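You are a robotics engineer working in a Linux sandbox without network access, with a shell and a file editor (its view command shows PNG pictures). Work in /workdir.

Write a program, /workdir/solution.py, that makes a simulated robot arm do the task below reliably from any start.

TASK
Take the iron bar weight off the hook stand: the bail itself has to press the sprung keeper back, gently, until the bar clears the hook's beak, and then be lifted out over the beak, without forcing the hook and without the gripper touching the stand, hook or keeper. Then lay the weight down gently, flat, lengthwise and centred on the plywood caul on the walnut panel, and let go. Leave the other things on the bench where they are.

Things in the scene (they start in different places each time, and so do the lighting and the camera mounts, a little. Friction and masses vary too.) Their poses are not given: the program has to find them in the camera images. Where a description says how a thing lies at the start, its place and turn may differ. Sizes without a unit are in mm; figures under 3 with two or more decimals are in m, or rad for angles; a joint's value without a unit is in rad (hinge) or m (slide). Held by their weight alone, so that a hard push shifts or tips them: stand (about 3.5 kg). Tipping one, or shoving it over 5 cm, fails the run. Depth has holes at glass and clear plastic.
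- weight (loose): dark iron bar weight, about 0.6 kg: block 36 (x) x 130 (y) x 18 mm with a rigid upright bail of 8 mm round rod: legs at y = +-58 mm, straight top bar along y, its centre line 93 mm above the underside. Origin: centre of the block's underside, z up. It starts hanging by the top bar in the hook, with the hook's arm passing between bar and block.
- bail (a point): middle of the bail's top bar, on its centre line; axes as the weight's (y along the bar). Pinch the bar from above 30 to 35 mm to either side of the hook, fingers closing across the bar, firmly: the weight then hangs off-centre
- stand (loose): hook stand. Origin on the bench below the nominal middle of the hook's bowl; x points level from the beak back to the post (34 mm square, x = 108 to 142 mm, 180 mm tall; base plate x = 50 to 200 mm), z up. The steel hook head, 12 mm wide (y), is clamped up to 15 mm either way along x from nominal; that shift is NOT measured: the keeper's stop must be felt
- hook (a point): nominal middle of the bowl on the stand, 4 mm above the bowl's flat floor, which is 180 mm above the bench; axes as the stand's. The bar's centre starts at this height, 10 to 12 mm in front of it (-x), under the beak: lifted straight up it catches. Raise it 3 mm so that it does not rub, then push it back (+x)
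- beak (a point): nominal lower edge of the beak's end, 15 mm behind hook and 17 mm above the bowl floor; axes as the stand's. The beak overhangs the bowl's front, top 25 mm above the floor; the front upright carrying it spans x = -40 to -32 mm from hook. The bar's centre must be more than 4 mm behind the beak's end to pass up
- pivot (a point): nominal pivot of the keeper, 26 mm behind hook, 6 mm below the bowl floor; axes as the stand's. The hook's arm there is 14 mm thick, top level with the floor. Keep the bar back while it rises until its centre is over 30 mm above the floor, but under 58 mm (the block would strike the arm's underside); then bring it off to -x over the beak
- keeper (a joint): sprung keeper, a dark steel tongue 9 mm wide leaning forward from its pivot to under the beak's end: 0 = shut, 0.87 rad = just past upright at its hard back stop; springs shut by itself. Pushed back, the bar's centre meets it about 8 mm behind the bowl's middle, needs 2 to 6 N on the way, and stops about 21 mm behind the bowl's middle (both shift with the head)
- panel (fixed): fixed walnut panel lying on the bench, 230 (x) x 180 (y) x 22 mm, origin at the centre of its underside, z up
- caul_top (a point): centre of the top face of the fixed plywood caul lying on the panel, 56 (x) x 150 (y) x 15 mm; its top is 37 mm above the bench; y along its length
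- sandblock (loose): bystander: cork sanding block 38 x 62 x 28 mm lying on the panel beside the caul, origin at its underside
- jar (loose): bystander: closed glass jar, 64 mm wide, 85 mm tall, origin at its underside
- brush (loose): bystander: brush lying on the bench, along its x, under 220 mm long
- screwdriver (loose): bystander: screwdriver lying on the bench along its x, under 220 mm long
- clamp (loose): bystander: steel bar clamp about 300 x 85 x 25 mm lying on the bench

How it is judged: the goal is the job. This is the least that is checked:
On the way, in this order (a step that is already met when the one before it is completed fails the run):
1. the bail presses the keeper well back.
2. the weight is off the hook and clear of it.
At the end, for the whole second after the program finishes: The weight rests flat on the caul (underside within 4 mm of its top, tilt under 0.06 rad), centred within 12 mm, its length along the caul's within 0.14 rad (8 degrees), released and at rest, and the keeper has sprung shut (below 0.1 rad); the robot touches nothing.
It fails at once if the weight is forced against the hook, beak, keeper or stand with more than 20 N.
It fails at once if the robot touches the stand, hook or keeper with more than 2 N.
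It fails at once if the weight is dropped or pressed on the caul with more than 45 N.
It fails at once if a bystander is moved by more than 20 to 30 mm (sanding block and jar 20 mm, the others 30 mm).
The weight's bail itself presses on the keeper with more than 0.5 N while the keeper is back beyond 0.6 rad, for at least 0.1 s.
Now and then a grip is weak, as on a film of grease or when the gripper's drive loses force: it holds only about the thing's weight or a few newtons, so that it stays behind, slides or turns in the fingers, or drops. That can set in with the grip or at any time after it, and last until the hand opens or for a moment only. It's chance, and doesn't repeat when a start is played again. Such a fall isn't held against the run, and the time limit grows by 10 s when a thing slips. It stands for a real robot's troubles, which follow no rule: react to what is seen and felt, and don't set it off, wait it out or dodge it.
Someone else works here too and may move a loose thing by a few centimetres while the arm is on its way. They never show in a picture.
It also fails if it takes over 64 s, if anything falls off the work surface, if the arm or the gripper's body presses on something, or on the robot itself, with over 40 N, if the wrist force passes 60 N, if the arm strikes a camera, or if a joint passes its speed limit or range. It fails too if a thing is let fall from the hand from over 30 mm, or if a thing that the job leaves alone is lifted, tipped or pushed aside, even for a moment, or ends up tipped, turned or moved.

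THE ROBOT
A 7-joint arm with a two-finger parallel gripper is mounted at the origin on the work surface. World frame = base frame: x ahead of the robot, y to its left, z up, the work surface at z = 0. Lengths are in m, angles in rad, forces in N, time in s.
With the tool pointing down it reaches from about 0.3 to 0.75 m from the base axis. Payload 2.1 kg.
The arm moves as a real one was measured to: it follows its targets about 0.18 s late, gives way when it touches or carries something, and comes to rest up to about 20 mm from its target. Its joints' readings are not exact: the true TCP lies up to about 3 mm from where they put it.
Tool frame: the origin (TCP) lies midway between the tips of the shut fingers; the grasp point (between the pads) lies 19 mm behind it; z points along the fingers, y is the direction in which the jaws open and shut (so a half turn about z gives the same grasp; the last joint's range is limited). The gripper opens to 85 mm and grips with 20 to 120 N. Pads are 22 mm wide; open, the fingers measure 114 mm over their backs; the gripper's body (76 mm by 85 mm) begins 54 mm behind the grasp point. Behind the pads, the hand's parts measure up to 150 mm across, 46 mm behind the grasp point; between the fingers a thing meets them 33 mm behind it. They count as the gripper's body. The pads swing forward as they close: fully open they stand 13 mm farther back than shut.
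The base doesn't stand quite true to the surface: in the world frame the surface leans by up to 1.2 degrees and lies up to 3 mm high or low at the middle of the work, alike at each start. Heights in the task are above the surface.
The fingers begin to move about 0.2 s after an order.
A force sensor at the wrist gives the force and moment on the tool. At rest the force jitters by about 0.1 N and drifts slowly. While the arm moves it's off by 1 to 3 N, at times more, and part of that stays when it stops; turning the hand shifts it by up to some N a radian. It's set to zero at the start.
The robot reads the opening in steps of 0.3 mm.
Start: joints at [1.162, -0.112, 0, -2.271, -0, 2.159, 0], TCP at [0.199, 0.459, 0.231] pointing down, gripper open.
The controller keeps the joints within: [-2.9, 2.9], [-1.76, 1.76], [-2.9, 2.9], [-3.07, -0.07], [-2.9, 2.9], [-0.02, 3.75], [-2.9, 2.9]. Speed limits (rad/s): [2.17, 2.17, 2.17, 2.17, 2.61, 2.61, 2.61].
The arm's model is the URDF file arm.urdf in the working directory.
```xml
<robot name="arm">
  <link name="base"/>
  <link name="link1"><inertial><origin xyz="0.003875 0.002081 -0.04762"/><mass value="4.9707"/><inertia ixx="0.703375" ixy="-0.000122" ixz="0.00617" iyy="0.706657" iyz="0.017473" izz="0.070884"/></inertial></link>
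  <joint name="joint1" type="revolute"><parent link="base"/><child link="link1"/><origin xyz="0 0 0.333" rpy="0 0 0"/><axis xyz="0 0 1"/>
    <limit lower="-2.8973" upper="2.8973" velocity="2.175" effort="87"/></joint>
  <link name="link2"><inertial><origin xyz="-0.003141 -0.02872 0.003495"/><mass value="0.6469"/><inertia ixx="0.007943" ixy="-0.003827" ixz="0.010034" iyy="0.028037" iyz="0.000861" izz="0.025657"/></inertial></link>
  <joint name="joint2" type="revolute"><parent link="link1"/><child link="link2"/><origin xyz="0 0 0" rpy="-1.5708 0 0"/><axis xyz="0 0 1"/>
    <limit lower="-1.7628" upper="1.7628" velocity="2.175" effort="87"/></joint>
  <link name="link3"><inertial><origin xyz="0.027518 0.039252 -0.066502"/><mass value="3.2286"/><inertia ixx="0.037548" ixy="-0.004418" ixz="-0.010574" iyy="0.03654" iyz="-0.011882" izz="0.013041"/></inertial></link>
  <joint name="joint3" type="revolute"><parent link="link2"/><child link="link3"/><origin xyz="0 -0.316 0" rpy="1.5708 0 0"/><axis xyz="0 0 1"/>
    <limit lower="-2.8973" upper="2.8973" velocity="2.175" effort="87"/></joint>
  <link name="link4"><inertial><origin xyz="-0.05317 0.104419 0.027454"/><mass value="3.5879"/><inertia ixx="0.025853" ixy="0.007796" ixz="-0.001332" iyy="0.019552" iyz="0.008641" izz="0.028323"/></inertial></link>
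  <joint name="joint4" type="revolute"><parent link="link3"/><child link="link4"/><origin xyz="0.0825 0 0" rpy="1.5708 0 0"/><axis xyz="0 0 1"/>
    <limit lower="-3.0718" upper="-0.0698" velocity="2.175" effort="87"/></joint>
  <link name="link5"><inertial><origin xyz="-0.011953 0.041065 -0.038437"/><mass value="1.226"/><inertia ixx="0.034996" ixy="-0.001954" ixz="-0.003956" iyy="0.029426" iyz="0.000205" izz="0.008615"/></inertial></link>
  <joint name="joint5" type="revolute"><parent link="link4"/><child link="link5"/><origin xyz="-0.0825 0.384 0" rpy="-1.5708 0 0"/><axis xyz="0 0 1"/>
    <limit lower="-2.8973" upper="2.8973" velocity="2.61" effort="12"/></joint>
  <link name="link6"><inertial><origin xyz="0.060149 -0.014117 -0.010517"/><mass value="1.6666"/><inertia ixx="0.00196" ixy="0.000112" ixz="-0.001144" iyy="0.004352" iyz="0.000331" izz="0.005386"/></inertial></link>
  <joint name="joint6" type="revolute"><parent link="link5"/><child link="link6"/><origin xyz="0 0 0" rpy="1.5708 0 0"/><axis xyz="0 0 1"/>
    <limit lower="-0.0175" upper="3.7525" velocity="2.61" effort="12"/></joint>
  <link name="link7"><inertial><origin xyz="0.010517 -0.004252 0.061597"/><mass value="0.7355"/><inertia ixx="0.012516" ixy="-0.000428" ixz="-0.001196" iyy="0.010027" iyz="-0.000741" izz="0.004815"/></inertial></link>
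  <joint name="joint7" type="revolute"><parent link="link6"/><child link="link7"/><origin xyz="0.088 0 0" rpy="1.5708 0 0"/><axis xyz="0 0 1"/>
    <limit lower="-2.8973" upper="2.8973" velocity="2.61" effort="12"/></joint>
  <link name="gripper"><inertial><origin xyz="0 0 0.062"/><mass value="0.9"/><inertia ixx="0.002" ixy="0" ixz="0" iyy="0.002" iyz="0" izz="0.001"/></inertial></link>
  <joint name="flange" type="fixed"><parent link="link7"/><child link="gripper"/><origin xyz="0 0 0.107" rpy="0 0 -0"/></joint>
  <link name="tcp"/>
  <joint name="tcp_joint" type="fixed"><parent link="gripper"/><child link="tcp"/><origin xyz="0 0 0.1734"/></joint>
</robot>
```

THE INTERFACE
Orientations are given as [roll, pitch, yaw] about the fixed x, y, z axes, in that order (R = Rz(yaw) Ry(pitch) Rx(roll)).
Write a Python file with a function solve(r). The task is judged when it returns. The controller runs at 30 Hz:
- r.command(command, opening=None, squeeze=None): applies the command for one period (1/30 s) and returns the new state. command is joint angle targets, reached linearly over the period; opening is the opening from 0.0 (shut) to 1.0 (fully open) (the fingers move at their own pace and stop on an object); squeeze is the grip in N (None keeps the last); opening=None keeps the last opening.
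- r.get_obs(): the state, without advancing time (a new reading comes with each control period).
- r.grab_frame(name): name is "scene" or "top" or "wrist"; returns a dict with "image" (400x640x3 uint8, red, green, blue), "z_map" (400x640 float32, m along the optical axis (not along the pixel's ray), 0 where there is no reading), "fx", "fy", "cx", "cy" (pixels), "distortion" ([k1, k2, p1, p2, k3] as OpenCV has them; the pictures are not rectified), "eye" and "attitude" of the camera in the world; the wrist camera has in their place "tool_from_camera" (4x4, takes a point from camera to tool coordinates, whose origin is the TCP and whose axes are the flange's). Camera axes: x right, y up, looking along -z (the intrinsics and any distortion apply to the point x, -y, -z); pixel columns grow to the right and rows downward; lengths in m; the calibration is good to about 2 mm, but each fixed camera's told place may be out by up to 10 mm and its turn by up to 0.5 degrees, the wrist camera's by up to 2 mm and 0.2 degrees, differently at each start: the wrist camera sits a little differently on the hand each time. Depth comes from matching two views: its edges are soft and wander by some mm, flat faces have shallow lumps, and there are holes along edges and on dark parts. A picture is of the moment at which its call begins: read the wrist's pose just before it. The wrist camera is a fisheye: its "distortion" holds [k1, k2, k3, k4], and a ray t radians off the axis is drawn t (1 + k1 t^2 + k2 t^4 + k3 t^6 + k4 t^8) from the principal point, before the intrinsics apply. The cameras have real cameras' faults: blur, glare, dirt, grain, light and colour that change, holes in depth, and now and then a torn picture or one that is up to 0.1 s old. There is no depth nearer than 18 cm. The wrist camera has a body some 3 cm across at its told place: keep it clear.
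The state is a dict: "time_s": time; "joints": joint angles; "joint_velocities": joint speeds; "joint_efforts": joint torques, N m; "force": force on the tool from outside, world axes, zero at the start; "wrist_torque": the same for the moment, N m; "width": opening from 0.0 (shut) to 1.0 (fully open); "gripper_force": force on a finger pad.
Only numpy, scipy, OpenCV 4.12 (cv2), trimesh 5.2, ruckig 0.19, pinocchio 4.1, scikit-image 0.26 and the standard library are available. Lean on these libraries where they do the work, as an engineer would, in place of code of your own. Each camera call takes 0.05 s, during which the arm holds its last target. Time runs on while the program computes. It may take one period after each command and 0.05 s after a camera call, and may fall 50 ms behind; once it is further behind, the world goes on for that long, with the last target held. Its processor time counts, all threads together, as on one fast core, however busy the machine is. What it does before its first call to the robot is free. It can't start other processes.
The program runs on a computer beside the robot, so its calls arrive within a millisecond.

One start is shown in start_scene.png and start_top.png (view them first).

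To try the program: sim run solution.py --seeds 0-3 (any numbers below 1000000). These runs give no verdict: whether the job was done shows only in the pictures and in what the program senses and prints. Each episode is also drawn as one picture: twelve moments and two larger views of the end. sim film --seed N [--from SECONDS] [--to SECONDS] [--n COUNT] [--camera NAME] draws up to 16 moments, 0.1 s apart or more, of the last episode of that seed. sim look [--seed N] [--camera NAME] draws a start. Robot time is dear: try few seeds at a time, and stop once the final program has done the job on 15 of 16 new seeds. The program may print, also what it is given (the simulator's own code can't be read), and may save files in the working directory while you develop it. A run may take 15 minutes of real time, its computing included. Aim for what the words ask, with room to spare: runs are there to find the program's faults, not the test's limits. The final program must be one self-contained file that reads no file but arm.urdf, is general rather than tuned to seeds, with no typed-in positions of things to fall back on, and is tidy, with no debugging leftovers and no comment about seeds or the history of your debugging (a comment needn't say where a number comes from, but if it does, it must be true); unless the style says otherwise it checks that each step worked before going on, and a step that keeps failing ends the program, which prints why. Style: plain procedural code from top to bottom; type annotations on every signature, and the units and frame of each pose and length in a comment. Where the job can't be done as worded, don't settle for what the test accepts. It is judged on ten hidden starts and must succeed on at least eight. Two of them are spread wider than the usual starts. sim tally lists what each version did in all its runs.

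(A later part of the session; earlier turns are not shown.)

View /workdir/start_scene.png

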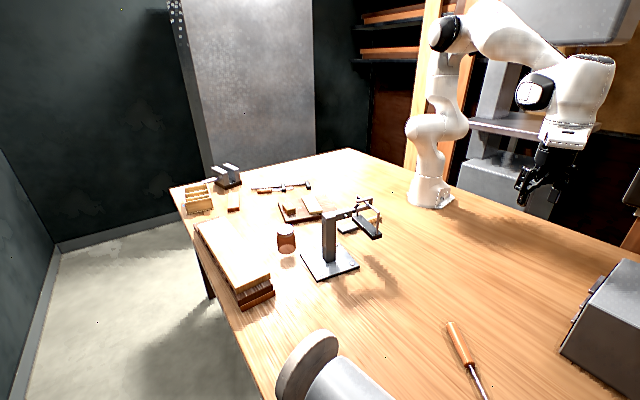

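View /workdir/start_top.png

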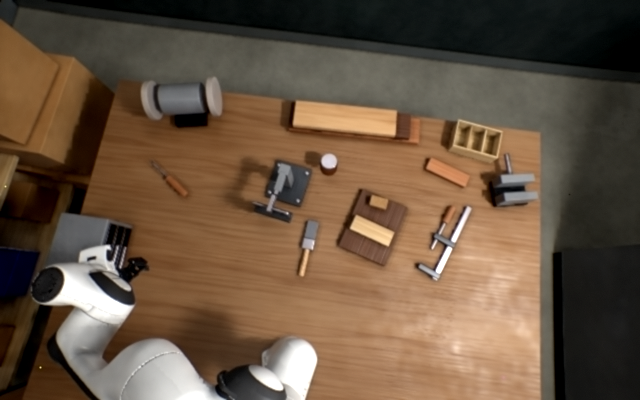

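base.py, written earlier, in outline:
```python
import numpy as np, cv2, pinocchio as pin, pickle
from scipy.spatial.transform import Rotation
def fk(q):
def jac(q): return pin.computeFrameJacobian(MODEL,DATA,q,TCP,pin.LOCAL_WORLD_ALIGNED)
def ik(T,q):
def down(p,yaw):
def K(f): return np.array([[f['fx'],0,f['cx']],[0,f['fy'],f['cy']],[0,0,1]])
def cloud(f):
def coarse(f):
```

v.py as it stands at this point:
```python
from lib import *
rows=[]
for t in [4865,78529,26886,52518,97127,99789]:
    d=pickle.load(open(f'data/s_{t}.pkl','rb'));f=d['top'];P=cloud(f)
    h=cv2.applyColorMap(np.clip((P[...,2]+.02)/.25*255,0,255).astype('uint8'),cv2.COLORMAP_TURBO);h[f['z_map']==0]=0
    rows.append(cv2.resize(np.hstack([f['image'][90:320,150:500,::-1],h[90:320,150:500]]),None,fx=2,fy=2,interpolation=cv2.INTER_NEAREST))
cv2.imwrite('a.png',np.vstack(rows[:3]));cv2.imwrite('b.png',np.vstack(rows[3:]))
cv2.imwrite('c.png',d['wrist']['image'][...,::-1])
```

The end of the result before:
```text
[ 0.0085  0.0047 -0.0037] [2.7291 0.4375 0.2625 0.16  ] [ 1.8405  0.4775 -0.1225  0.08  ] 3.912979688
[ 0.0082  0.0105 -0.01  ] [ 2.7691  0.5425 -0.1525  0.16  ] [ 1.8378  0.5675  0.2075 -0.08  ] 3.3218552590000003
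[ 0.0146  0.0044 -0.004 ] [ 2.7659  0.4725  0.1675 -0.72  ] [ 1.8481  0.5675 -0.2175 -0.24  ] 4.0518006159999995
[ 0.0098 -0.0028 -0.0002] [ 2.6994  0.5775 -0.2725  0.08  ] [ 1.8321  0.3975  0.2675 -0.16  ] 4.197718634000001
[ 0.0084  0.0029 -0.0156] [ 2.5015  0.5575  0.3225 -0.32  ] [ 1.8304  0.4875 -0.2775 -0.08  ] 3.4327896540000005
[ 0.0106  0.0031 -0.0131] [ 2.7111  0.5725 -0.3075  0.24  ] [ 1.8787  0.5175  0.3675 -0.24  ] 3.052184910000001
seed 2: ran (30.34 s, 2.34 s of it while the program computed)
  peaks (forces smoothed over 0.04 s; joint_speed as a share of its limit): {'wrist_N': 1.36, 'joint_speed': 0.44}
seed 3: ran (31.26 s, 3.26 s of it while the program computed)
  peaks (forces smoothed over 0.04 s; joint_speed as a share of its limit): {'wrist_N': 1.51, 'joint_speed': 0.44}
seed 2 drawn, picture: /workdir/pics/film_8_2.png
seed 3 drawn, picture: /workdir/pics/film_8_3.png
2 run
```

```bash
cd /workdir; cat > v.py <<'E'
from base import *
for n,t in zip('ab',[26886,52518]):
    d=pickle.load(open(f'data/w_{t}.pkl','rb'));rows=[]
    for i in (0,1,2,4):
        f=d['fr'][i];P=cloud(f)
        h=cv2.applyColorMap(np.clip((P[...,2]+.01)/(.23 if i>1 else .08)*255,0,255).astype('uint8'),cv2.COLORMAP_TURBO);h[f['z_map']==0]=0
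        rows.append(np.hstack([f['image'][...,::-1],h]))
    cv2.imwrite(n+'.png',np.vstack(rows))
for i,(q,o) in enumerate(d['log']):
    if i%10==0:
        A=fk(q);B=fk(o['joints']);print('%.2f'%o['time_s'],(A[:3,3]*1e3).round(1),((B-A)[:3,3]*1e3).round(1),((o['joints']-q)*1e3).round(1),o['force'].round(2))
E
python3 v.py
```

View /workdir/a.png

View /workdir/b.png

```text
3.28 [198.5 458.3 228.5] [-0.  0. -0.] [ 0. -0. -0. -0.  0.  0.  0.] [-0.14 -0.1  -0.06]
3.62 [202.4 456.4 229.6] [-4.   1.5 -3.1] [ 8.6  6.  -0.  -0.8  0.   2.6 12.3] [ 0.05  0.06 -0.41]
3.95 [220.4 446.8 234.8] [-15.8   8.4  -8.4] [35.9 15.6 -0.  -4.3  0.  15.1 61.6] [-0.11  0.12  0.03]
4.28 [254.1 425.9 244.9] [-21.7  15.9 -17.5] [ 53.8  31.9  -0.  -11.2   0.   39.4  91.7] [ 0.54  0.24 -0.31]
4.62 [296.6 393.1 258.6] [-23.3  23.1 -20. ] [ 65.7  36.1  -0.4 -14.5   0.   51.3 110.3] [-0.33  0.16 -0.58]
4.95 [337.8 352.6 273.3] [-20.3  26.1 -19.6] [ 67.2  34.7  -1.1 -15.1   0.   50.7 113. ] [-1.65  0.59 -0.49]
5.28 [369.4 312.8 286.3] [-13.9  24.2 -18.3] [ 57.6  31.6  -1.5 -15.    0.   47.3  99.3] [ 0.09 -0.63 -1.57]
5.62 [388.4 283.5 295.3] [ -7.3  17.8 -15.7] [ 39.9  25.8  -1.6 -14.6   0.   41.3  73.5] [ 0.4  -0.   -0.13]
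5.95 [396.4 269.6 299.4] [ -2.1   9.9 -13.1] [ 20.9  19.8  -1.6 -14.1  -0.   35.2  44.9] [ 0.21 -0.07  0.03]
6.28 [397.5 267.5 300. ] [  0.3   5.3 -11.7] [ 10.4  16.6  -1.6 -13.8   0.   31.8  27.9] [ 0.06  0.1  -0.19]
6.62 [397.5 267.5 300. ] [  0.3   5.3 -11.6] [ 10.2  16.5  -1.6 -13.8   0.   31.6  26.8] [-0.04  0.12  0.04]
6.95 [397.5 267.5 300. ] [  0.3   5.3 -11.6] [ 10.2  16.5  -1.6 -13.8   0.   31.7  26.7] [-0.22  0.27 -0.2 ]
7.33 [398.7 268.3 289.3] [-1.   4.4 -1. ] [10.2  4.8 -1.6  2.   0.   4.1 26.7] [-0.24  0.08 -0.06]
7.67 [401.1 269.9 224.2] [-3.8  2.5 42.6] [  10.2  -48.5   -1.6   64.2    0.  -115.9   26.7] [-1.01 -1.29  1.37]
8.00 [397.6 267.6 181. ] [-1.3  4.1 11.8] [ 10.2  -5.6  -1.6  31.3   0.  -50.9  26.7] [-0.8  -0.18 -0.95]
8.33 [397.5 267.5 180. ] [-3.5  2.6 -6. ] [10.2 18.4 -1.6  8.4  0.  -9.4 26.6] [ 0.27 -0.01 -0.31]
8.67 [397.5 267.5 180. ] [-3.4  2.7 -5.9] [10.2 18.3 -1.6  8.4  0.  -8.8 26.6] [-0.11 -0.23 -0.05]
9.05 [397.6 267.6 181. ] [-3.5  2.6 -6.9] [10.2 19.5 -1.6  6.9  0.  -6.  26.6] [-0.27  0.09 -0.43]
9.38 [401.1 269.9 224.2] [ -4.5   2.  -43.9] [ 10.2  61.6  -1.6 -53.2   0.  105.8  26.6] [-0.95 -0.38 -1.66]
9.72 [398.7 268.3 289.3] [  2.    6.4 -45.1] [ 10.2  59.5  -1.6 -56.1   0.  111.1  26.6] [ 0.14 -0.48  0.01]
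10.05 [398.  267.1 300. ] [-0.9  5.1 -7.4] [ 11.4   5.6  -1.6 -15.4   0.   28.4  28. ] [-0.2   0.33  0.4 ]
10.38 [424.7 244.1 300.1] [-23.6  21.6  -6.9] [ 65.  -27.6  -1.6 -48.1   0.   27.4  91.9] [-1.1   1.54 -0.24]
10.72 [497.9 157.6 298.1] [-50.8  56.1  -3.3] [ 140.9  -87.4   -1.6 -106.7    0.    30.8  186.1] [ 0.36  1.28 -1.51]
11.05 [566.7   3.4 290.1] [-39.5  88.5  -0.5] [ 169.  -103.1   -2.4 -127.6    0.    35.6  223.9] [-0.04  1.25  0.66]
11.38 [ 584.3 -153.1  278.2] [-9.3 76.7 -1.2] [ 129.7  -80.1   -5.5 -110.1    0.    39.8  177.2] [1.29 0.25 1.14]
11.72 [ 576.4 -232.4  270.8] [-1.9 28.5 -5.6] [ 48.9 -39.   -6.6 -69.6   0.   37.9  79.3] [-0.56 -0.25 -0.43]
12.05 [ 574.9 -240.6  270. ] [-4.1  1.6 -7.8] [  6.4 -13.1  -6.6 -39.5   0.   31.6  22.8] [-0.25 -0.6  -0.57]
12.38 [ 574.9 -240.6  270. ] [-3.3  2.4 -6.9] [  6.4 -12.5  -4.8 -36.4   0.   29.3  22.5] [-0.13  0.01 -0.15]
12.72 [ 574.9 -240.6  270. ] [-3.3  2.4 -6.9] [  6.4 -12.5  -4.8 -36.4   0.   29.3  22.5] [-0.26  0.09 -0.24]
13.15 [ 576.4 -250.9  270.2] [-4.5 12.5 -6.8] [ 20.5 -28.7  -4.9 -58.8   0.   35.7  35.7] [ 0.02  0.18 -0.42]
13.48 [ 579.6 -287.5  270.3] [-5.8 28.2 -5.3] [ 40.9 -58.3  -4.8 -98.2   0.   46.7  54.1] [0.83 0.27 0.04]
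13.82 [ 580.1 -304.4  270. ] [-5.1  8.8 -6.9] [ 13.2 -29.1  -4.8 -61.2   0.   37.4  28.7] [ 0.1  -1.55  0.  ]
14.15 [ 580.1 -304.4  270. ] [-2.9  3.5 -7.3] [  7.4 -13.8  -4.8 -39.8   0.   30.3  23.1] [-0.5  -0.02 -0.13]
14.48 [ 580.1 -304.4  270. ] [-2.8  3.4 -6.7] [  7.4 -13.8  -4.8 -38.6   0.   29.2  23.1] [-0.09  0.1  -0.28]
14.87 [ 580.1 -304.4  270. ] [-2.8  3.4 -6.8] [  7.4 -13.8  -4.8 -38.6   0.   29.3  23. ] [-0.45 -0.14 -0.27]
15.20 [ 580.1 -304.4  270.7] [-2.8  3.4 -7.3] [  7.4 -13.6  -4.8 -39.7   0.   30.5  23. ] [-0.1  -0.01 -0.27]
15.53 [ 580.1 -304.4  272.7] [-2.7  3.4 -8.3] [  7.4 -12.7  -4.8 -40.8   0.   32.2  23.1] [-0.   -0.14 -0.37]
15.87 [ 580.1 -304.4  276. ] [-2.5  3.3 -9.2] [  7.4 -11.4  -4.8 -41.1   0.   33.7  23. ] [ 0.03  0.   -0.41]
16.20 [ 580.2 -304.4  280. ] [-2.1  3.1 -9.9] [  7.4  -9.8  -4.8 -40.4   0.   34.3  23.1] [-0.14 -0.01 -0.21]
16.53 [ 580.1 -304.4  284. ] [ -1.7   2.9 -10.2] [  7.4  -8.1  -4.8 -38.6   0.   33.9  23.1] [-0.24 -0.07 -0.24]
16.87 [ 580.1 -304.4  287.3] [ -1.2   2.7 -10. ] [  7.4  -6.8  -4.8 -36.2   0.   32.6  23.1] [-0.25  0.3  -0.73]
17.20 [ 580.1 -304.4  289.3] [-1.   2.5 -9.5] [  7.4  -6.   -4.8 -33.6   0.   30.7  23.1] [ 0.06  0.41 -0.16]
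17.53 [ 580.1 -304.4  290. ] [-0.8  2.4 -8.9] [  7.4  -5.7  -4.8 -31.7   0.   29.1  23.1] [-0.22 -0.06 -0.2 ]
17.87 [ 580.1 -304.4  290. ] [-0.8  2.4 -8.7] [  7.4  -5.7  -4.8 -31.2   0.   28.5  23.1] [-0.23  0.04 -0.2 ]
18.20 [ 580.1 -304.4  290. ] [-0.8  2.4 -8.7] [  7.4  -5.7  -4.8 -31.2   0.   28.5  23.1] [-0.13  0.28  0.03]
18.53 [ 580.1 -304.4  290. ] [-0.8  2.4 -8.7] [  7.4  -5.7  -4.8 -31.2   0.   28.5  23.1] [ 0.01  0.28 -0.18]
18.87 [ 580.5 -304.4  290. ] [-1.2  2.4 -8.7] [  7.   -7.1  -4.8 -33.1   0.   29.1  22.7] [-0.12  0.05 -0.05]
19.20 [ 582.7 -304.3  290.1] [-3.3  2.2 -8.1] [  5.4 -13.6  -4.8 -41.1   0.   30.9  21. ] [ 0.15 -0.01 -0.44]
19.53 [ 587.  -304.1  290.2] [-6.4  2.3 -6.5] [  2.1 -24.8  -3.6 -53.7   0.   33.2  17.7] [ 0.03 -0.06 -0.01]
19.87 [ 592.8 -303.7  290.3] [-7.8  1.9 -6.5] [ -1.4 -28.8  -1.5 -59.9   0.   35.3  13.2] [-0.07  0.06 -0.25]
20.20 [ 598.9 -303.2  290.3] [-7.9  1.7 -6.7] [ -1.6 -29.4  -1.4 -61.4   0.   35.9   8.4] [-0.17  0.1  -0.52]
20.53 [ 604.3 -302.6  290.2] [-7.4  1.5 -6.6] [ -1.5 -27.8  -1.4 -59.3   0.   35.1   4.1] [-0.14  0.03 -0.1 ]
20.87 [ 608.  -302.2  290.1] [-6.2  1.3 -6.7] [ -1.  -24.1  -1.4 -54.    0.   33.4   1.1] [0.03 0.11 0.12]
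21.20 [ 609.7 -302.   290. ] [-4.9  1.2 -6.7] [ -0.3 -19.7  -1.4 -47.6   0.   31.2  -0.3] [ 0.24  0.23 -0.17]
21.53 [ 610. -302.  290.] [-4.1  1.1 -6.7] [  0.1 -16.8  -1.4 -43.2   0.   29.7  -0.5] [-0.32 -0.06 -0.22]
21.87 [ 610. -302.  290.] [-3.9  1.  -6.6] [  0.1 -16.4  -1.4 -42.4   0.   29.4  -0.5] [-0.32 -0.28 -0.28]
22.20 [ 610. -302.  290.] [-3.9  1.  -6.6] [  0.1 -16.4  -1.4 -42.4   0.   29.3  -0.5] [-0.33  0.18 -0.18]
22.53 [ 610.  -302.   289.9] [-3.9  1.  -6.6] [  0.1 -16.4  -1.4 -42.2   0.   29.1  -0.5] [ 0.07 -0.18 -0.36]
22.87 [ 610. -302.  289.] [-4.   1.  -5.9] [  0.1 -16.3  -1.4 -40.3   0.   26.9  -0.5] [-0.23  0.11 -0.35]
23.20 [ 610.  -302.   286.7] [-4.1  1.1 -4.8] [  0.1 -15.2  -1.4 -35.5   0.   21.5  -0.5] [ 0.16  0.06 -0.13]
23.53 [ 610.1 -302.   283.3] [-4.3  1.2 -3.7] [  0.1 -12.7  -1.4 -28.1   0.   13.1  -0.5] [ 0.07  0.03 -0.1 ]
23.87 [ 610.1 -302.1  279.2] [-4.5  1.3 -2.8] [  0.1  -9.2  -1.4 -19.3   0.    3.2  -0.5] [0.12 0.58 0.17]
24.20 [ 610.  -302.   275.2] [-4.8  1.4 -2.2] [  0.1  -5.3  -1.4 -11.    0.   -6.2  -0.5] [ 0.23  0.07 -0.21]
24.53 [ 610.  -302.   272.2] [-5.   1.5 -2.1] [  0.1  -1.8  -1.4  -4.5   0.  -13.6  -0.5] [0.04 0.2  0.2 ]
24.87 [ 610.  -302.   270.5] [-4.6  1.4 -2.4] [  0.1   0.9  -1.4  -0.8   0.  -15.8  -0.5] [-0.08  0.31 -0.1 ]
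25.20 [ 610. -302.  270.] [-4.3  1.2 -2.8] [  0.1   2.3  -1.4   0.2   0.  -15.3  -0.5] [-0.2   0.22 -0.09]
25.53 [ 610. -302.  270.] [-4.3  1.2 -2.9] [  0.1   2.5  -1.4   0.2   0.  -15.2  -0.5] [-0.03  0.03 -0.29]
25.87 [ 610. -302.  270.] [-4.3  1.2 -2.9] [  0.1   2.5  -1.4   0.2   0.  -15.1  -0.5] [-0.23 -0.03 -0.  ]
26.20 [ 610. -302.  270.] [-4.3  1.2 -2.9] [  0.1   2.5  -1.4   0.2   0.  -15.2  -0.5] [-0.28  0.18  0.13]
26.53 [ 609.3 -302.1  270. ] [-3.6  1.3 -2.9] [  0.7   4.6  -1.4   3.3   0.  -16.2   0.1] [ 0.08  0.34 -0.13]
26.87 [ 606.8 -302.4  270.1] [-1.1  1.5 -3. ] [  2.7  12.1  -1.4  14.6   0.  -19.8   2.1] [-0.11  0.18 -0.17]
27.20 [ 602.3 -302.8  270.2] [ 3.1  2.2 -4.7] [  6.3  25.6  -1.4  30.6   0.  -22.9   5.7] [-0.56 -0.04 -0.51]
27.53 [ 596.5 -303.4  270.2] [ 7.5  2.5 -7.5] [  9.7  41.1  -1.4  46.8   0.  -24.9  10.3] [-0.14 -0.13 -0.61]
27.87 [ 590.3 -303.8  270.2] [ 8.   2.  -7.1] [  9.5  42.8  -1.4  49.8   0.  -26.3  15.1] [-0.14 -0.1  -0.23]
28.20 [ 585.1 -304.2  270.1] [ 7.4  2.2 -6.8] [  9.5  40.   -1.4  46.    0.  -25.4  19.2] [ 0.14 -0.19 -0.49]
28.53 [ 581.6 -304.3  270. ] [ 6.2  2.4 -6.9] [  8.9  36.   -1.4  39.7   0.  -23.4  21.9] [ 0.03  0.11 -0.41]
28.87 [ 580.2 -304.4  270. ] [ 4.8  2.6 -6.9] [  8.3  31.7  -1.4  33.1   0.  -21.3  23. ] [-0.12  0.4  -0.31]
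29.20 [ 580.1 -304.4  270. ] [ 4.1  2.8 -7. ] [  8.1  29.3  -1.4  29.4   0.  -20.1  23. ] [-0.09  0.09 -0.3 ]
29.53 [ 580.1 -304.4  270. ] [ 4.   2.8 -7.1] [  8.1  29.1  -1.4  29.    0.  -19.9  23.1] [-0.14  0.15 -0.11]
29.87 [ 580.1 -304.4  270. ] [ 4.   2.8 -7.1] [  8.1  29.1  -1.4  29.    0.  -19.9  23.1] [ 0.11  0.16 -0.14]
```

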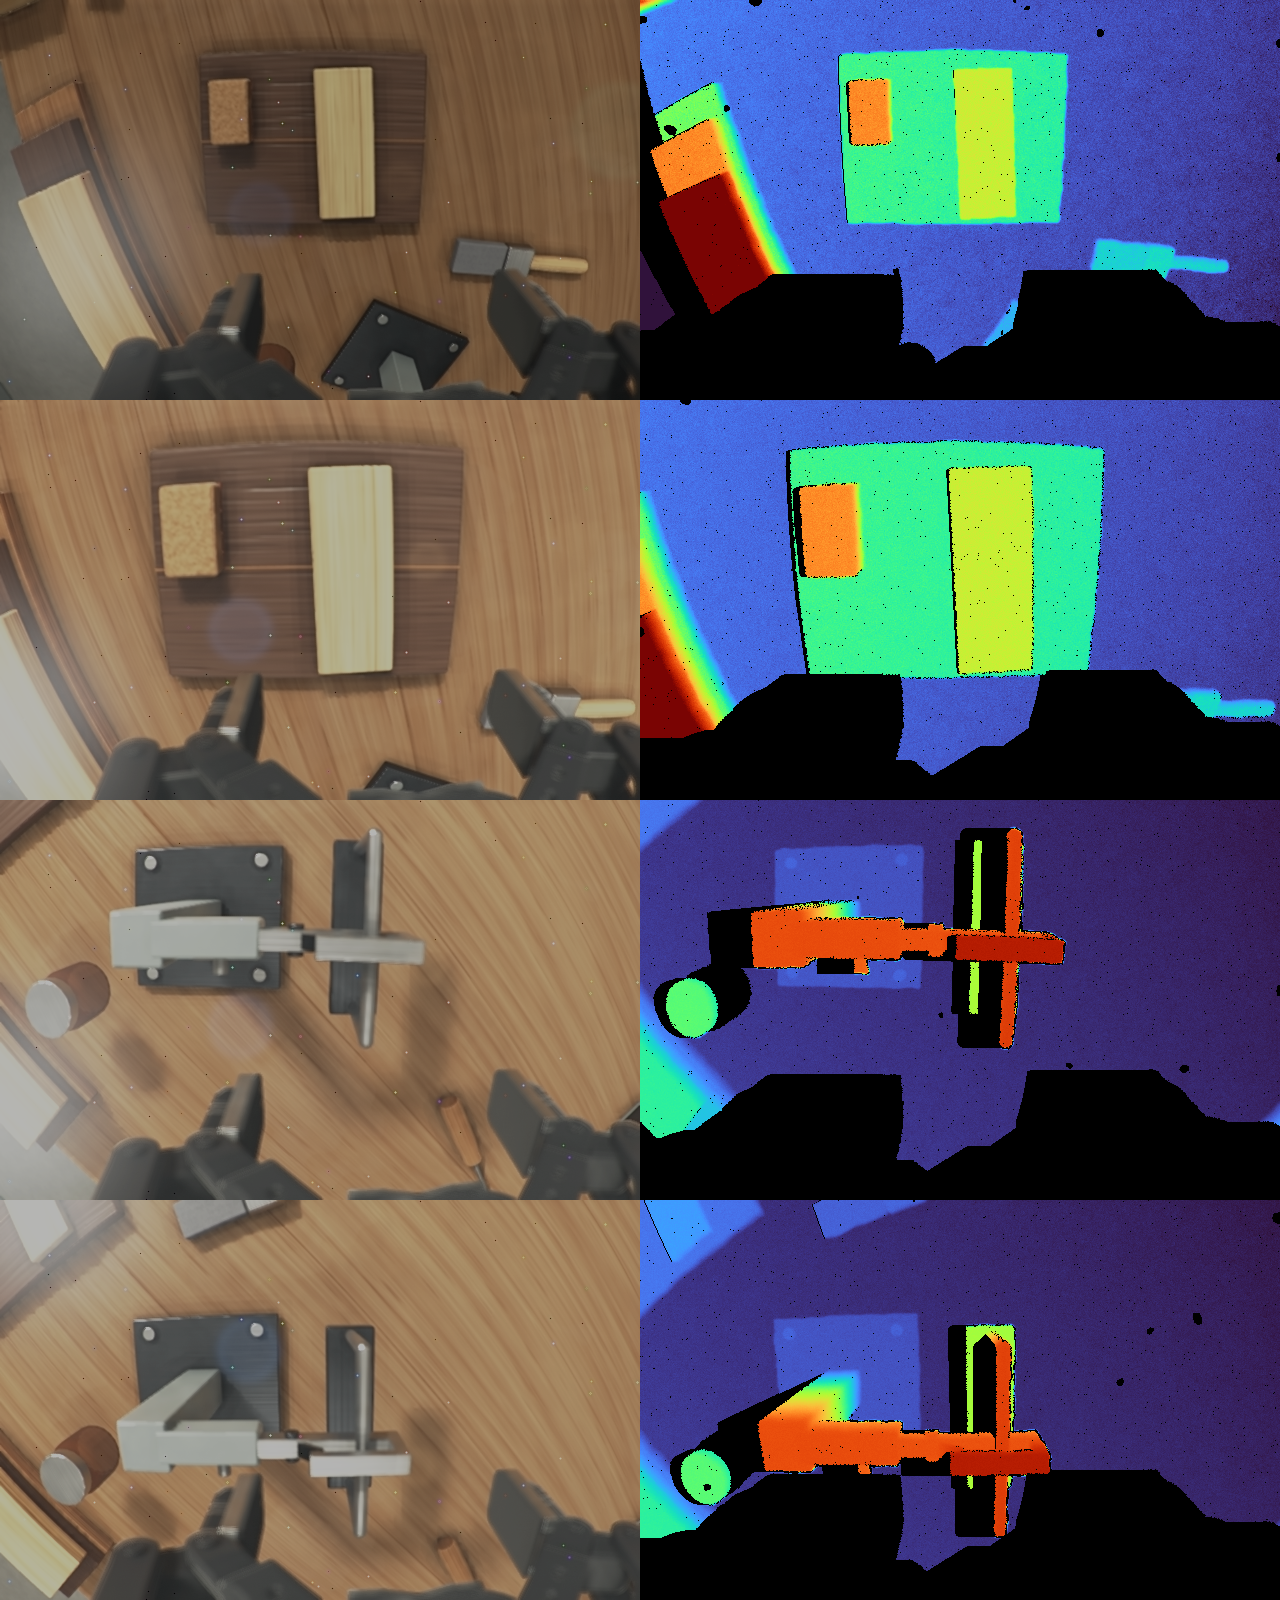

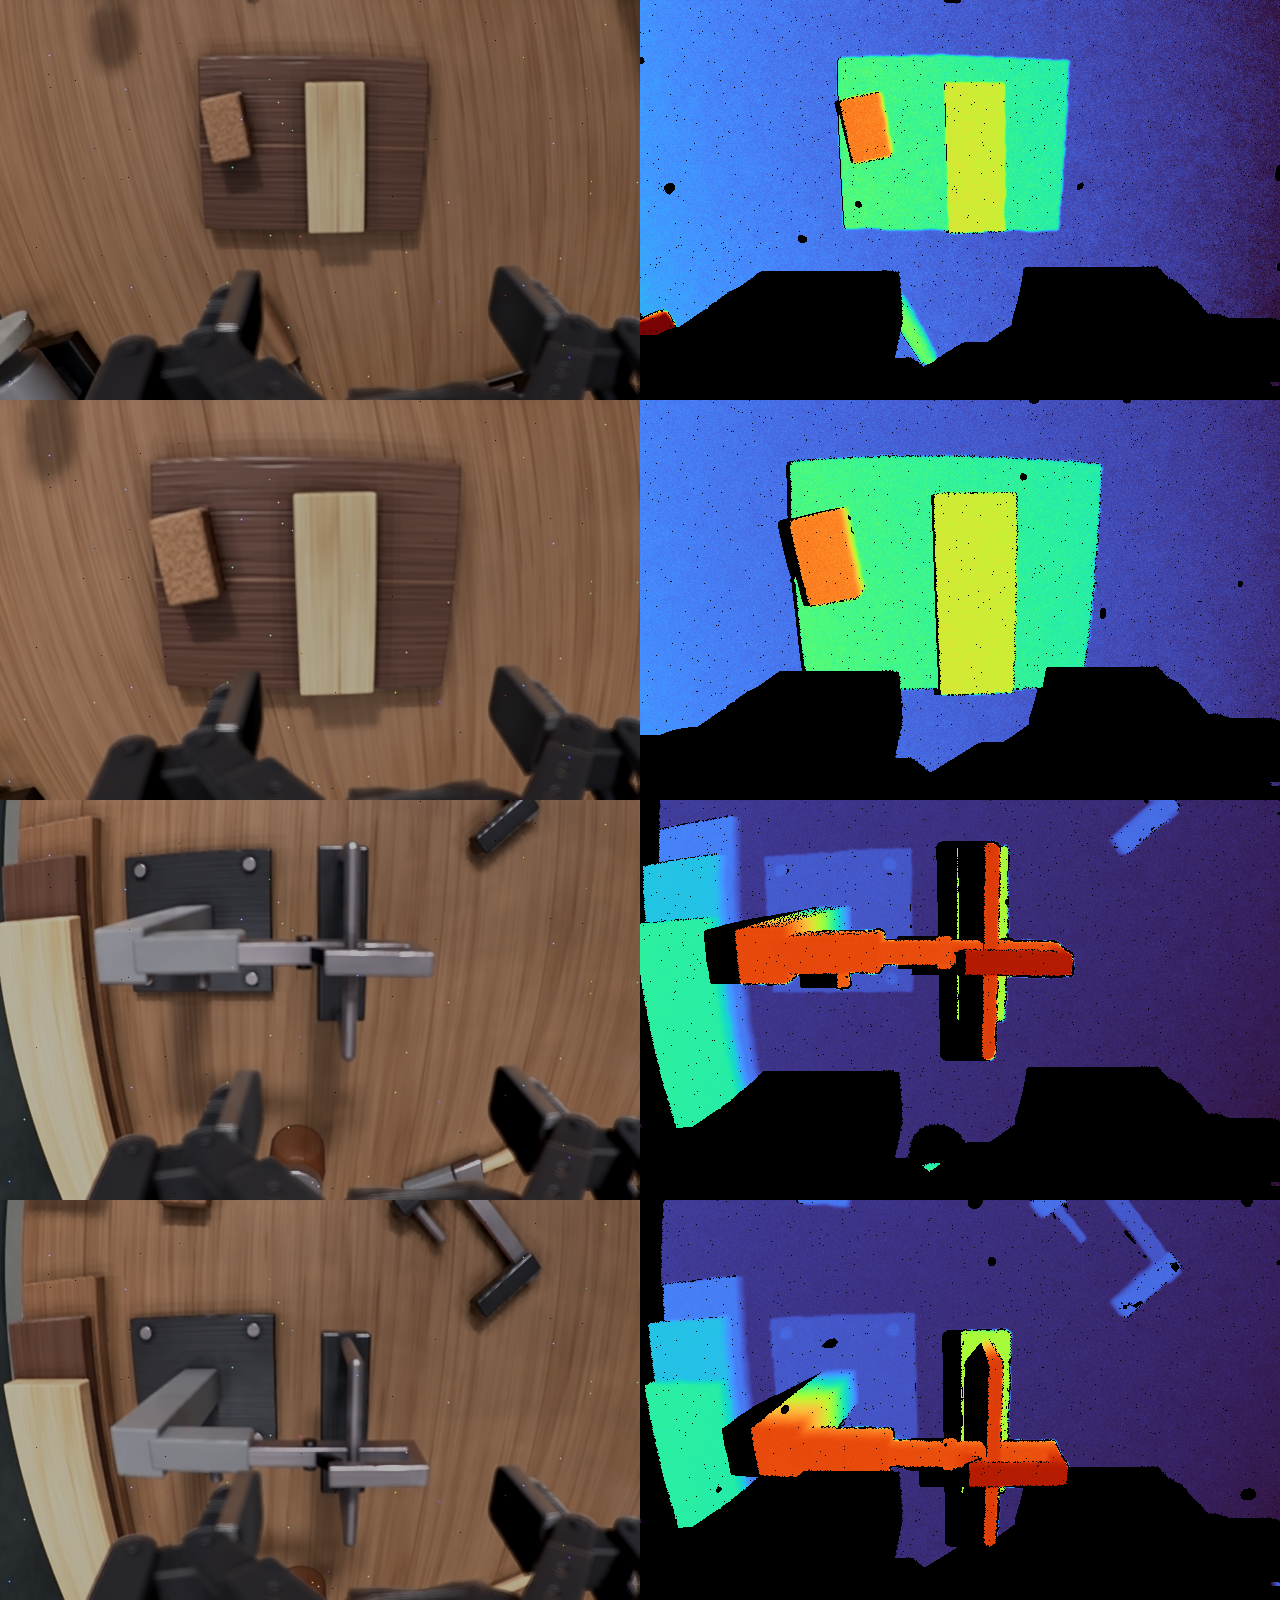

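```bash
cd /workdir; cat > v.py <<'E'
from base import *
ims=[]
for t in [26886,52518]:
    d=pickle.load(open(f'data/w_{t}.pkl','rb'));pl0,st,pa=d['c'];print(pl0)
    for i,f in enumerate(d['fr']):
        P=cloud(f)[f['z_map']>0]
        B=P[np.abs(P[:,2])<.02][::5];A=np.c_[B[:,:2],np.ones(len(B))];k=np.ones(len(B),bool)
        for tol in(.01,.005,.003,.003,.003):
            pl=np.linalg.lstsq(A[k],B[k,2],rcond=None)[0];k=np.abs(A@pl-B[:,2])<tol
        h=P[:,2]-P[:,:2]@pl[:2]-pl[2]
        c=(pa if i<2 else st)
        print(i,'plane',pl,'z there',pl@[c[1],c[2],1],'rms',np.std((A@pl-B[:,2])[k]))
        a=c[3];L=(P[:,:2]-c[1:3])@np.array([[np.cos(a),-np.sin(a)],[np.sin(a),np.cos(a)]])
        def rep(n,m):
            Q=P[m];R=cv2.minAreaRect((Q[:,:2]*1e3).astype('float32'));print('   ',n,np.round(R[0],1),np.round(R[1],1),round(R[2],1),'z',np.median(Q[:,2]).round(4),'h',np.median(h[m]).round(4),len(Q))
        if i<2: rep('caul',(abs(L[:,0])<.05)&(abs(L[:,1])<.1)&(abs(h-.037)<.004))
        else:
            rep('beak',(abs(L[:,0])<.08)&(abs(L[:,1])<.05)&(h>.2)&(h<.22))
            m=(abs(L[:,0])<.03)&(abs(L[:,1])<.09)&(abs(L[:,1])>.025)&(h>.18)&(h<.22);rep('bar',m)
            if i!=3:
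                im=np.zeros((500,1500,3),'uint8');m=(abs(L[:,0])<.06)&(abs(L[:,1])<.08)&(h>.095)
                for x,y,z in zip(L[m,0],L[m,1],P[m,2]):
                    r=int(np.clip(499-(z-.095)*4000,0,499));im[r,int(300+x*4000)]=255;im[r,int(1000+y*4000)]=255
                ims.append(im)
    # joint model
    qc=np.array([q for q,o in d['log']]);q=np.array([o['joints'] for _,o in d['log']]);v=np.array([o['joint_velocities'] for _,o in d['log']]);tau=np.array([o['joint_efforts'] for _,o in d['log']])
    g=np.array([pin.computeGeneralizedGravity(MODEL,DATA,x).copy() for x in q])
    for j in range(7):
        m=abs(v[:,j])>.01
        if m.sum()<20: continue
        A=np.c_[v[m,j],np.sign(v[m,j]),np.ones(m.sum()),np.gradient(v[:,j])[m]*30];e=(qc-q)[m,j];c=np.linalg.lstsq(A,e,rcond=None)[0]
        A2=np.c_[(qc-q)[:,j],v[:,j],np.ones(len(q))];c2=np.linalg.lstsq(A2,(tau-g)[:,j],rcond=None)[0]
        print(j,c,np.std(A@c-e).round(4),c2,np.std(A2@c2-(tau-g)[:,j]).round(3))
cv2.imwrite('a.png',np.vstack(ims))
E
python3 v.py
```

View /workdir/a.png

```text
[ 0.0137  0.0045 -0.0036]
0 plane [ 0.0097 -0.0048 -0.0085] z there -0.0019171461631175661 rms 0.0009125372641681553
    caul [ 560.4 -221. ] [149.6  56.4] 77.6 z 0.0347 h 0.0367 8274
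1 plane [ 0.01   -0.004  -0.0086] z there -0.0020711291290653666 rms 0.0007651638813224976
    caul [ 560.8 -220. ] [150.  56.] 77.6 z 0.0346 h 0.0367 15860
2 plane [ 0.0141 -0.0007 -0.0085] z there -0.001915769175442083 rms 0.0008624395614791217
    beak [467.9 166.6] [12.8 55.2] 47.9 z 0.2027 h 0.2047 2482
    bar [464.6 167.3] [122.7   8.6] 48.4 z 0.1845 h 0.1867 1624
3 plane [ 0.014  -0.0008 -0.0084] z there -0.001918050335263071 rms 0.000859404954680526
    beak [468.  166.5] [12.9 55.1] 48.3 z 0.2027 h 0.2047 2500
    bar [464.9 167.4] [125.8   8.5] 48.5 z 0.1845 h 0.1867 1606
4 plane [ 0.0136 -0.0008 -0.0081] z there -0.0018154671077125154 rms 0.0008584980734072867
    beak [467.2 167.1] [14.1 55.7] 47.4 z 0.2026 h 0.2045 2187
    bar [464.6 168. ] [126.4   8.5] 48.5 z 0.1844 h 0.1865 1428
0 [ 0.1642  0.0071 -0.0031  0.0153] 0.002 [ 89.5826 -14.0305  -0.1121] 0.23
1 [ 0.179   0.0179 -0.0108  0.0276] 0.011 [49.275  -6.6697 -1.4109] 0.716
3 [0.1957 0.0276 0.0027 0.0161] 0.0098 [35.3735 -6.7741  1.1113] 0.504
5 [ 0.1503  0.027  -0.0082  0.0145] 0.0039 [21.2946 -3.3071  0.2215] 0.19
6 [ 0.165   0.0257 -0.0014  0.0145] 0.0017 [17.7392 -2.8743 -0.0104] 0.136
[ 0.0098 -0.0027 -0.0002]
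0 plane [ 0.0177 -0.     -0.0086] z there -0.0015746090650046477 rms 0.0008837724707053754
    caul [404.6 277.9] [150.3  57.2] 80.9 z 0.0355 h 0.0369 8454
1 plane [ 0.0171  0.001  -0.0087] z there -0.0016358506014834224 rms 0.0007579354799092361
    caul [403.6 279.2] [151.1  56.7] 80.9 z 0.0355 h 0.037 15545
2 plane [ 0.0128 -0.0043 -0.0096] z there -0.0010862822840494776 rms 0.0008580735365773787
    beak [ 565.5 -269.9] [54.6 12.8] 2.9 z 0.2035 h 0.2048 2484
    bar [ 578.9 -269.1] [  7.8 122.7] 3.3 z 0.186 h 0.187 1582
3 plane [ 0.0128 -0.0042 -0.0096] z there -0.001094396611213853 rms 0.000861814989400878
    beak [ 565.5 -270.2] [54.8 12.8] 2.0 z 0.2035 h 0.2048 2482
    bar [ 578.5 -269.3] [  8.3 122.4] 3.4 z 0.1859 h 0.187 1603
4 plane [ 0.0121 -0.0046 -0.0098] z there -0.0015654643527111822 rms 0.0008687068499705576
    beak [ 564.7 -270.3] [54.9 13.9] 3.4 z 0.203 h 0.2047 2134
    bar [ 577.9 -270.3] [  8.1 122.6] 3.3 z 0.1855 h 0.187 1336
0 [ 0.1652  0.0045 -0.0052  0.0175] 0.002 [ 82.0043 -12.5223  -0.1573] 0.334
1 [ 0.1752  0.018  -0.0052  0.0255] 0.0097 [46.9456 -7.2547 -1.8008] 0.588
3 [0.1847 0.0289 0.0051 0.0148] 0.0139 [29.8708 -4.9721  1.2683] 0.491
5 [ 0.1525  0.0259 -0.0061  0.0144] 0.0025 [20.8409 -3.0576  0.2761] 0.195
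6 [ 0.1671  0.0136 -0.0136  0.0157] 0.0018 [16.0285 -2.6532 -0.0609] 0.104
```

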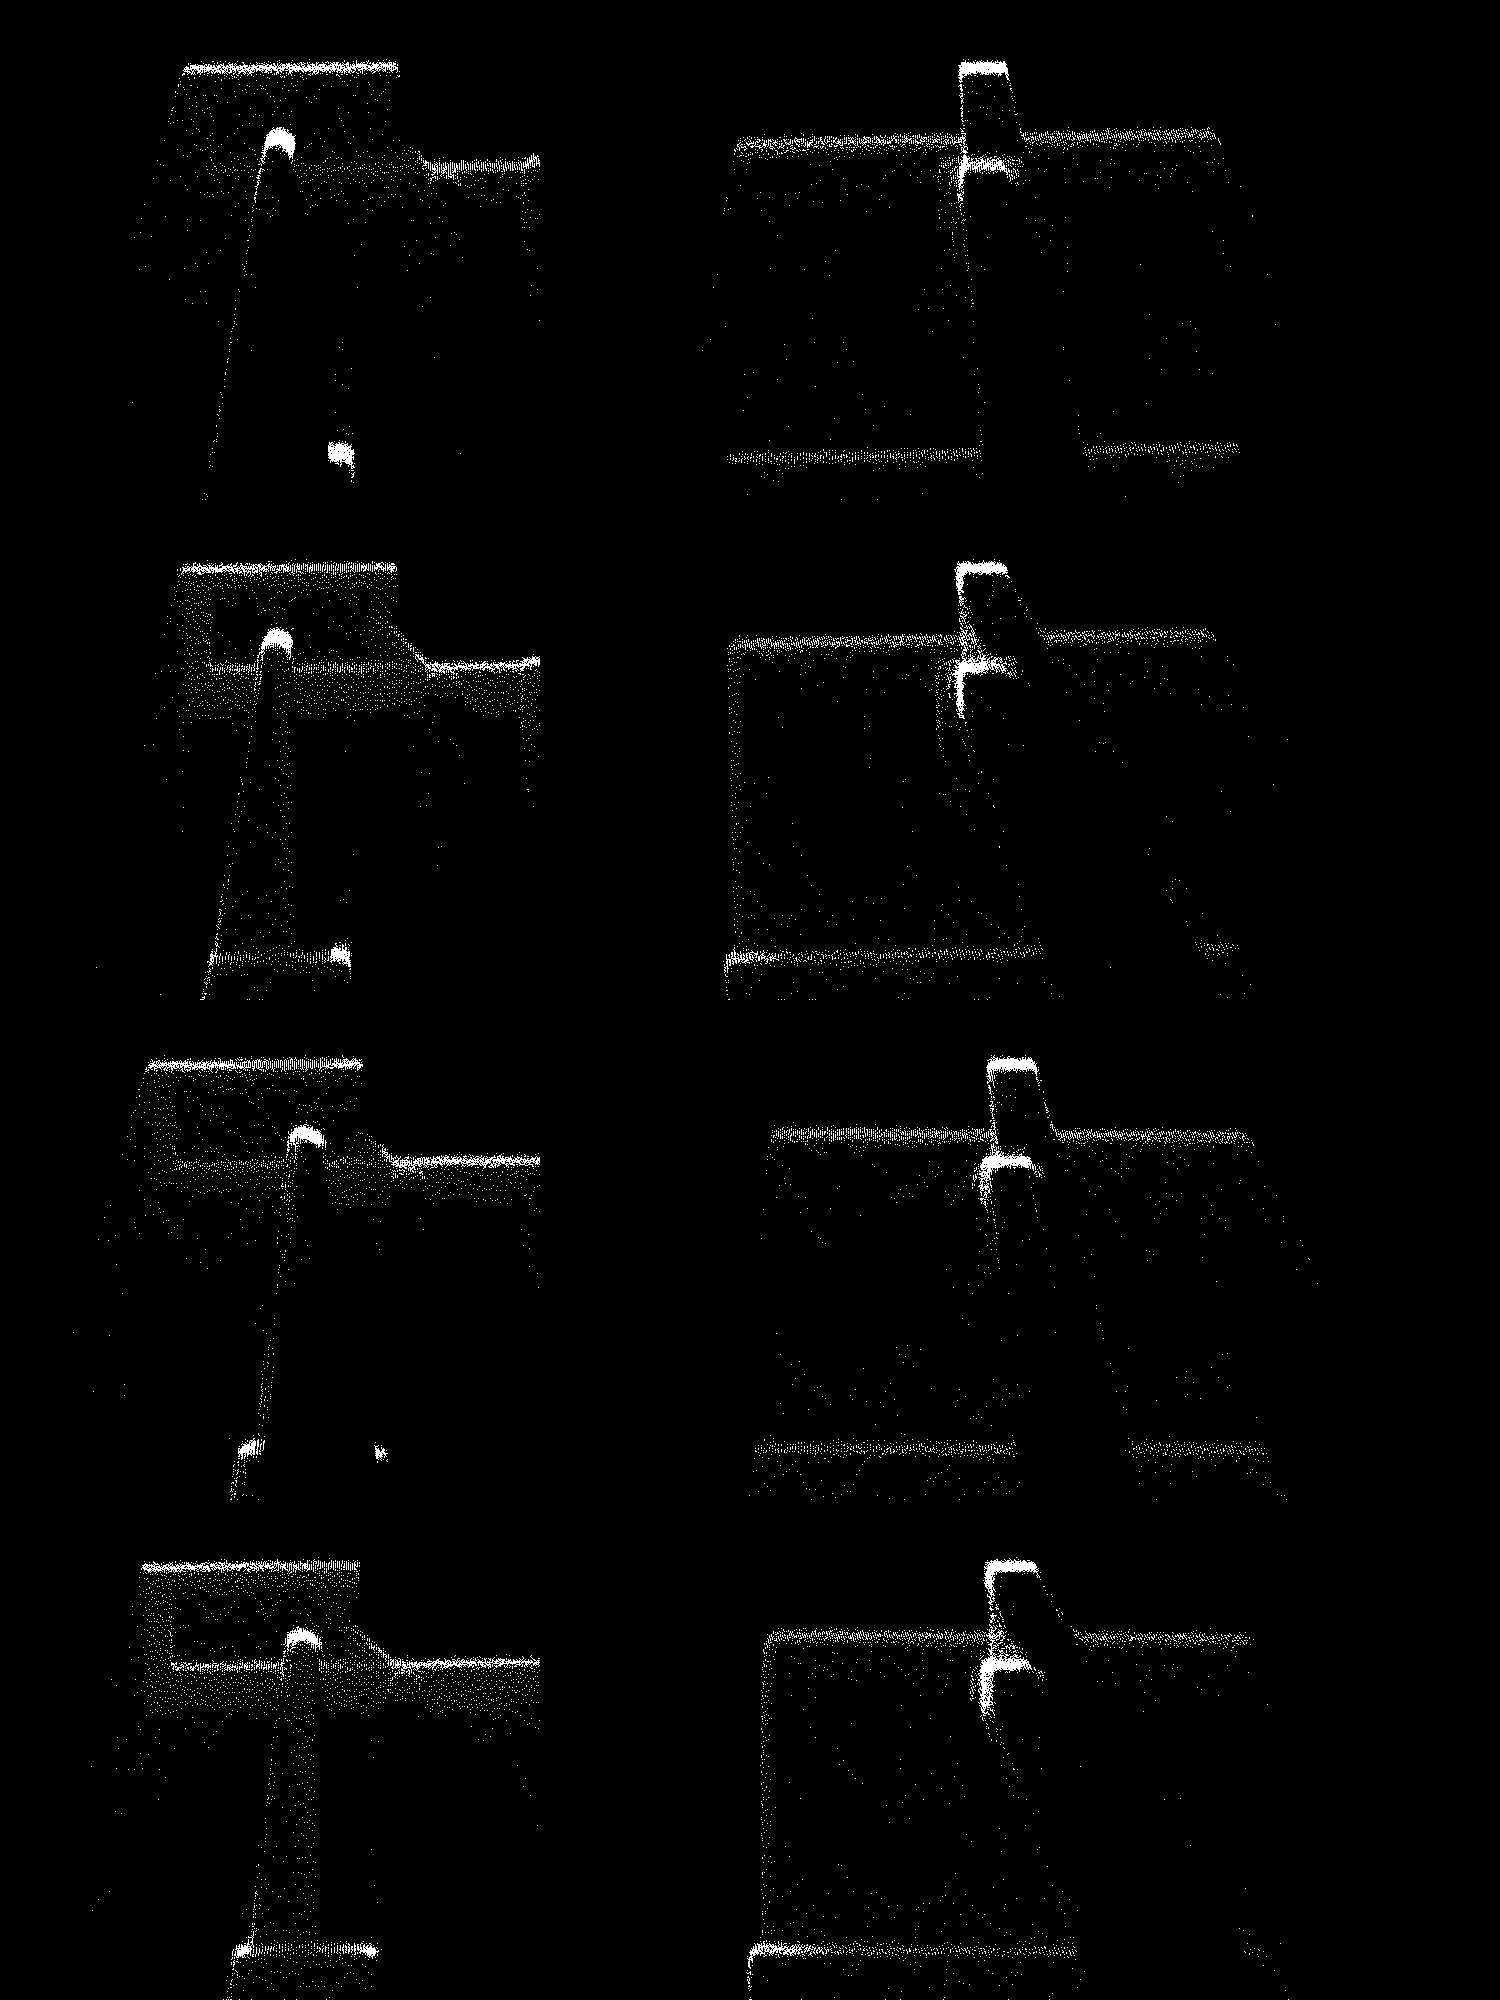

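```bash
cd /workdir; cat > idn.py <<'E'
from base import *
D=[pickle.load(open(f'data/w_{t}.pkl','rb'))['log'] for t in [26886,52518]]
for log in D:
  qc=np.array([q for q,o in log]);q=np.array([o['joints'] for _,o in log]);v=np.array([o['joint_velocities'] for _,o in log]);tau=np.array([o['joint_efforts'] for _,o in log])
  g=np.array([pin.rnea(MODEL,DATA,x,w,0*w).copy() for x,w in zip(q,v)])
  for dl in (0,.25,.5,1):
    A=[];b=[]
    for i in range(2,len(q)):
        J=jac(q[i]);e=qc[i]*(1-dl)+dl*qc[i-1]-q[i];Jl=J[:3].T@J[:3];Jr=J[3:].T@J[3:]
        A.append(np.c_[np.diag(e),Jl@e,Jr@e,-np.diag(v[i]),-Jl@v[i],-Jr@v[i],np.eye(7)]);b.append(tau[i]-g[i])
    A=np.vstack(A);b=np.hstack(b);c=np.linalg.lstsq(A,b,rcond=None)[0];print(dl,np.std(A@c-b).round(4),c.round(1))
  a=np.gradient(v,axis=0)*30
  res=tau-np.array([pin.rnea(MODEL,DATA,x,w,z).copy() for x,w,z in zip(q,v,a)])
  for j in range(7):
    m=abs(v[:,j])>.006
    if m.sum()>5:
        A=np.c_[np.sign(v[m,j]),v[m,j],a[m,j],np.ones(m.sum())];c=np.linalg.lstsq(A,res[m,j],rcond=None)[0];print(j,m.sum(),c,np.std(A@c-res[m,j]).round(3),res[~m,j].min().round(2),res[~m,j].max().round(2))
    else: print(j,res[:,j].min(),res[:,j].max())
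E
python3 idn.py
```

```text
0 0.2093 [   30.1    48.5    66.     22.  13983.2    29.2    19.6   209.5    -2.8     5.5     7.      6.3     5.1    21.3     4.4     3.2    29.7    -0.5    -0.1
    -0.7    -0.1     0.6     0.1     0.2    -0. ]
0.25 0.1985 [   31.6    48.8    64.3    22.1 13726.3    29.5    19.5   224.2    -1.9     5.5     6.9     5.5     5.1    21.7     4.3     3.     30.4    -0.3    -0.1
    -0.6    -0.1     0.5     0.1     0.2    -0. ]
0.5 0.1877 [   33.3    49.1    62.5    22.2 13391.2    29.6    19.4   240.1    -1.      5.5     6.8     4.3     5.1    22.1     4.1     2.8    31.1    -0.     -0.1
    -0.6    -0.1     0.5     0.1     0.2     0. ]
1 0.1671 [   37.2    49.4    58.3    22.5 12428.7    29.8    18.7   276.2     1.4     5.4     6.6     0.9     5.     22.9     3.7     2.4    32.3     0.5    -0.1
    -0.4    -0.1     0.3     0.1     0.1     0. ]
0 266 [ 0.7314  0.4905 -0.0761 -0.3403] 0.117 -1.34 0.51
1 382 [ 1.1425  0.6706  0.2435 -1.9213] 0.167 -3.3 -0.45
2 28 [  0.9059 -12.4322  -0.1481  -0.2438] 0.128 -1.27 0.71
3 325 [1.0123 0.3389 0.0868 1.3046] 0.117 0.14 2.52
4 -0.32179261610281723 0.36108870713078545
5 211 [ 0.5522 -0.092   0.0606  0.0695] 0.067 -0.6 0.74
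6 215 [ 0.5118 -0.0081  0.0311 -0.0012] 0.009 -0.53 0.52
0 0.2004 [  21.7   42.2   54.5   21.  6930.7   26.6   16.4  217.3   -0.9    4.     6.8   -6.5    4.8   22.5    4.1    3.1   30.5   -1.8   -0.3   -0.8   -0.1    0.6
    0.1    0.1   -0.1]
0.25 0.1906 [  22.3   42.8   53.    21.1 7005.2   27.1   16.7  231.9   -0.3    3.9    6.7   -6.3    4.7   21.3    4.     3.    31.3   -1.6   -0.3   -0.8   -0.1    0.5
    0.1    0.1   -0.1]
0.5 0.1807 [  23.    43.3   51.5   21.1 7051.8   27.4   16.9  247.7    0.5    3.9    6.6   -6.1    4.6   19.9    3.9    2.8   32.    -1.4   -0.3   -0.7   -0.1    0.5
    0.1    0.1   -0. ]
1 0.1623 [  24.8   44.3   48.3   21.1 7027.3   27.9   16.9  282.5    2.5    3.7    6.5   -5.4    4.5   16.6    3.7    2.5   33.3   -0.7   -0.3   -0.5   -0.1    0.3
    0.1    0.    -0. ]
0 228 [ 0.5793  0.2704 -0.0949 -0.6225] 0.289 -1.71 0.28
1 366 [ 1.067   0.7842  0.1842 -2.1012] 0.178 -3.5 -0.47
2 14 [ 0.8444 -0.0697  0.4751 -0.6921] 0.047 -1.51 0.29
3 396 [0.9982 0.2331 0.0645 1.4172] 0.145 0.18 2.58
4 -0.37657528495424053 0.049878220744998036
5 367 [ 0.5736 -0.0081  0.0623  0.1457] 0.086 -0.62 0.79
6 160 [ 0.2586 -0.0056  0.0406 -0.2586] 0.009 -0.53 0.04
```

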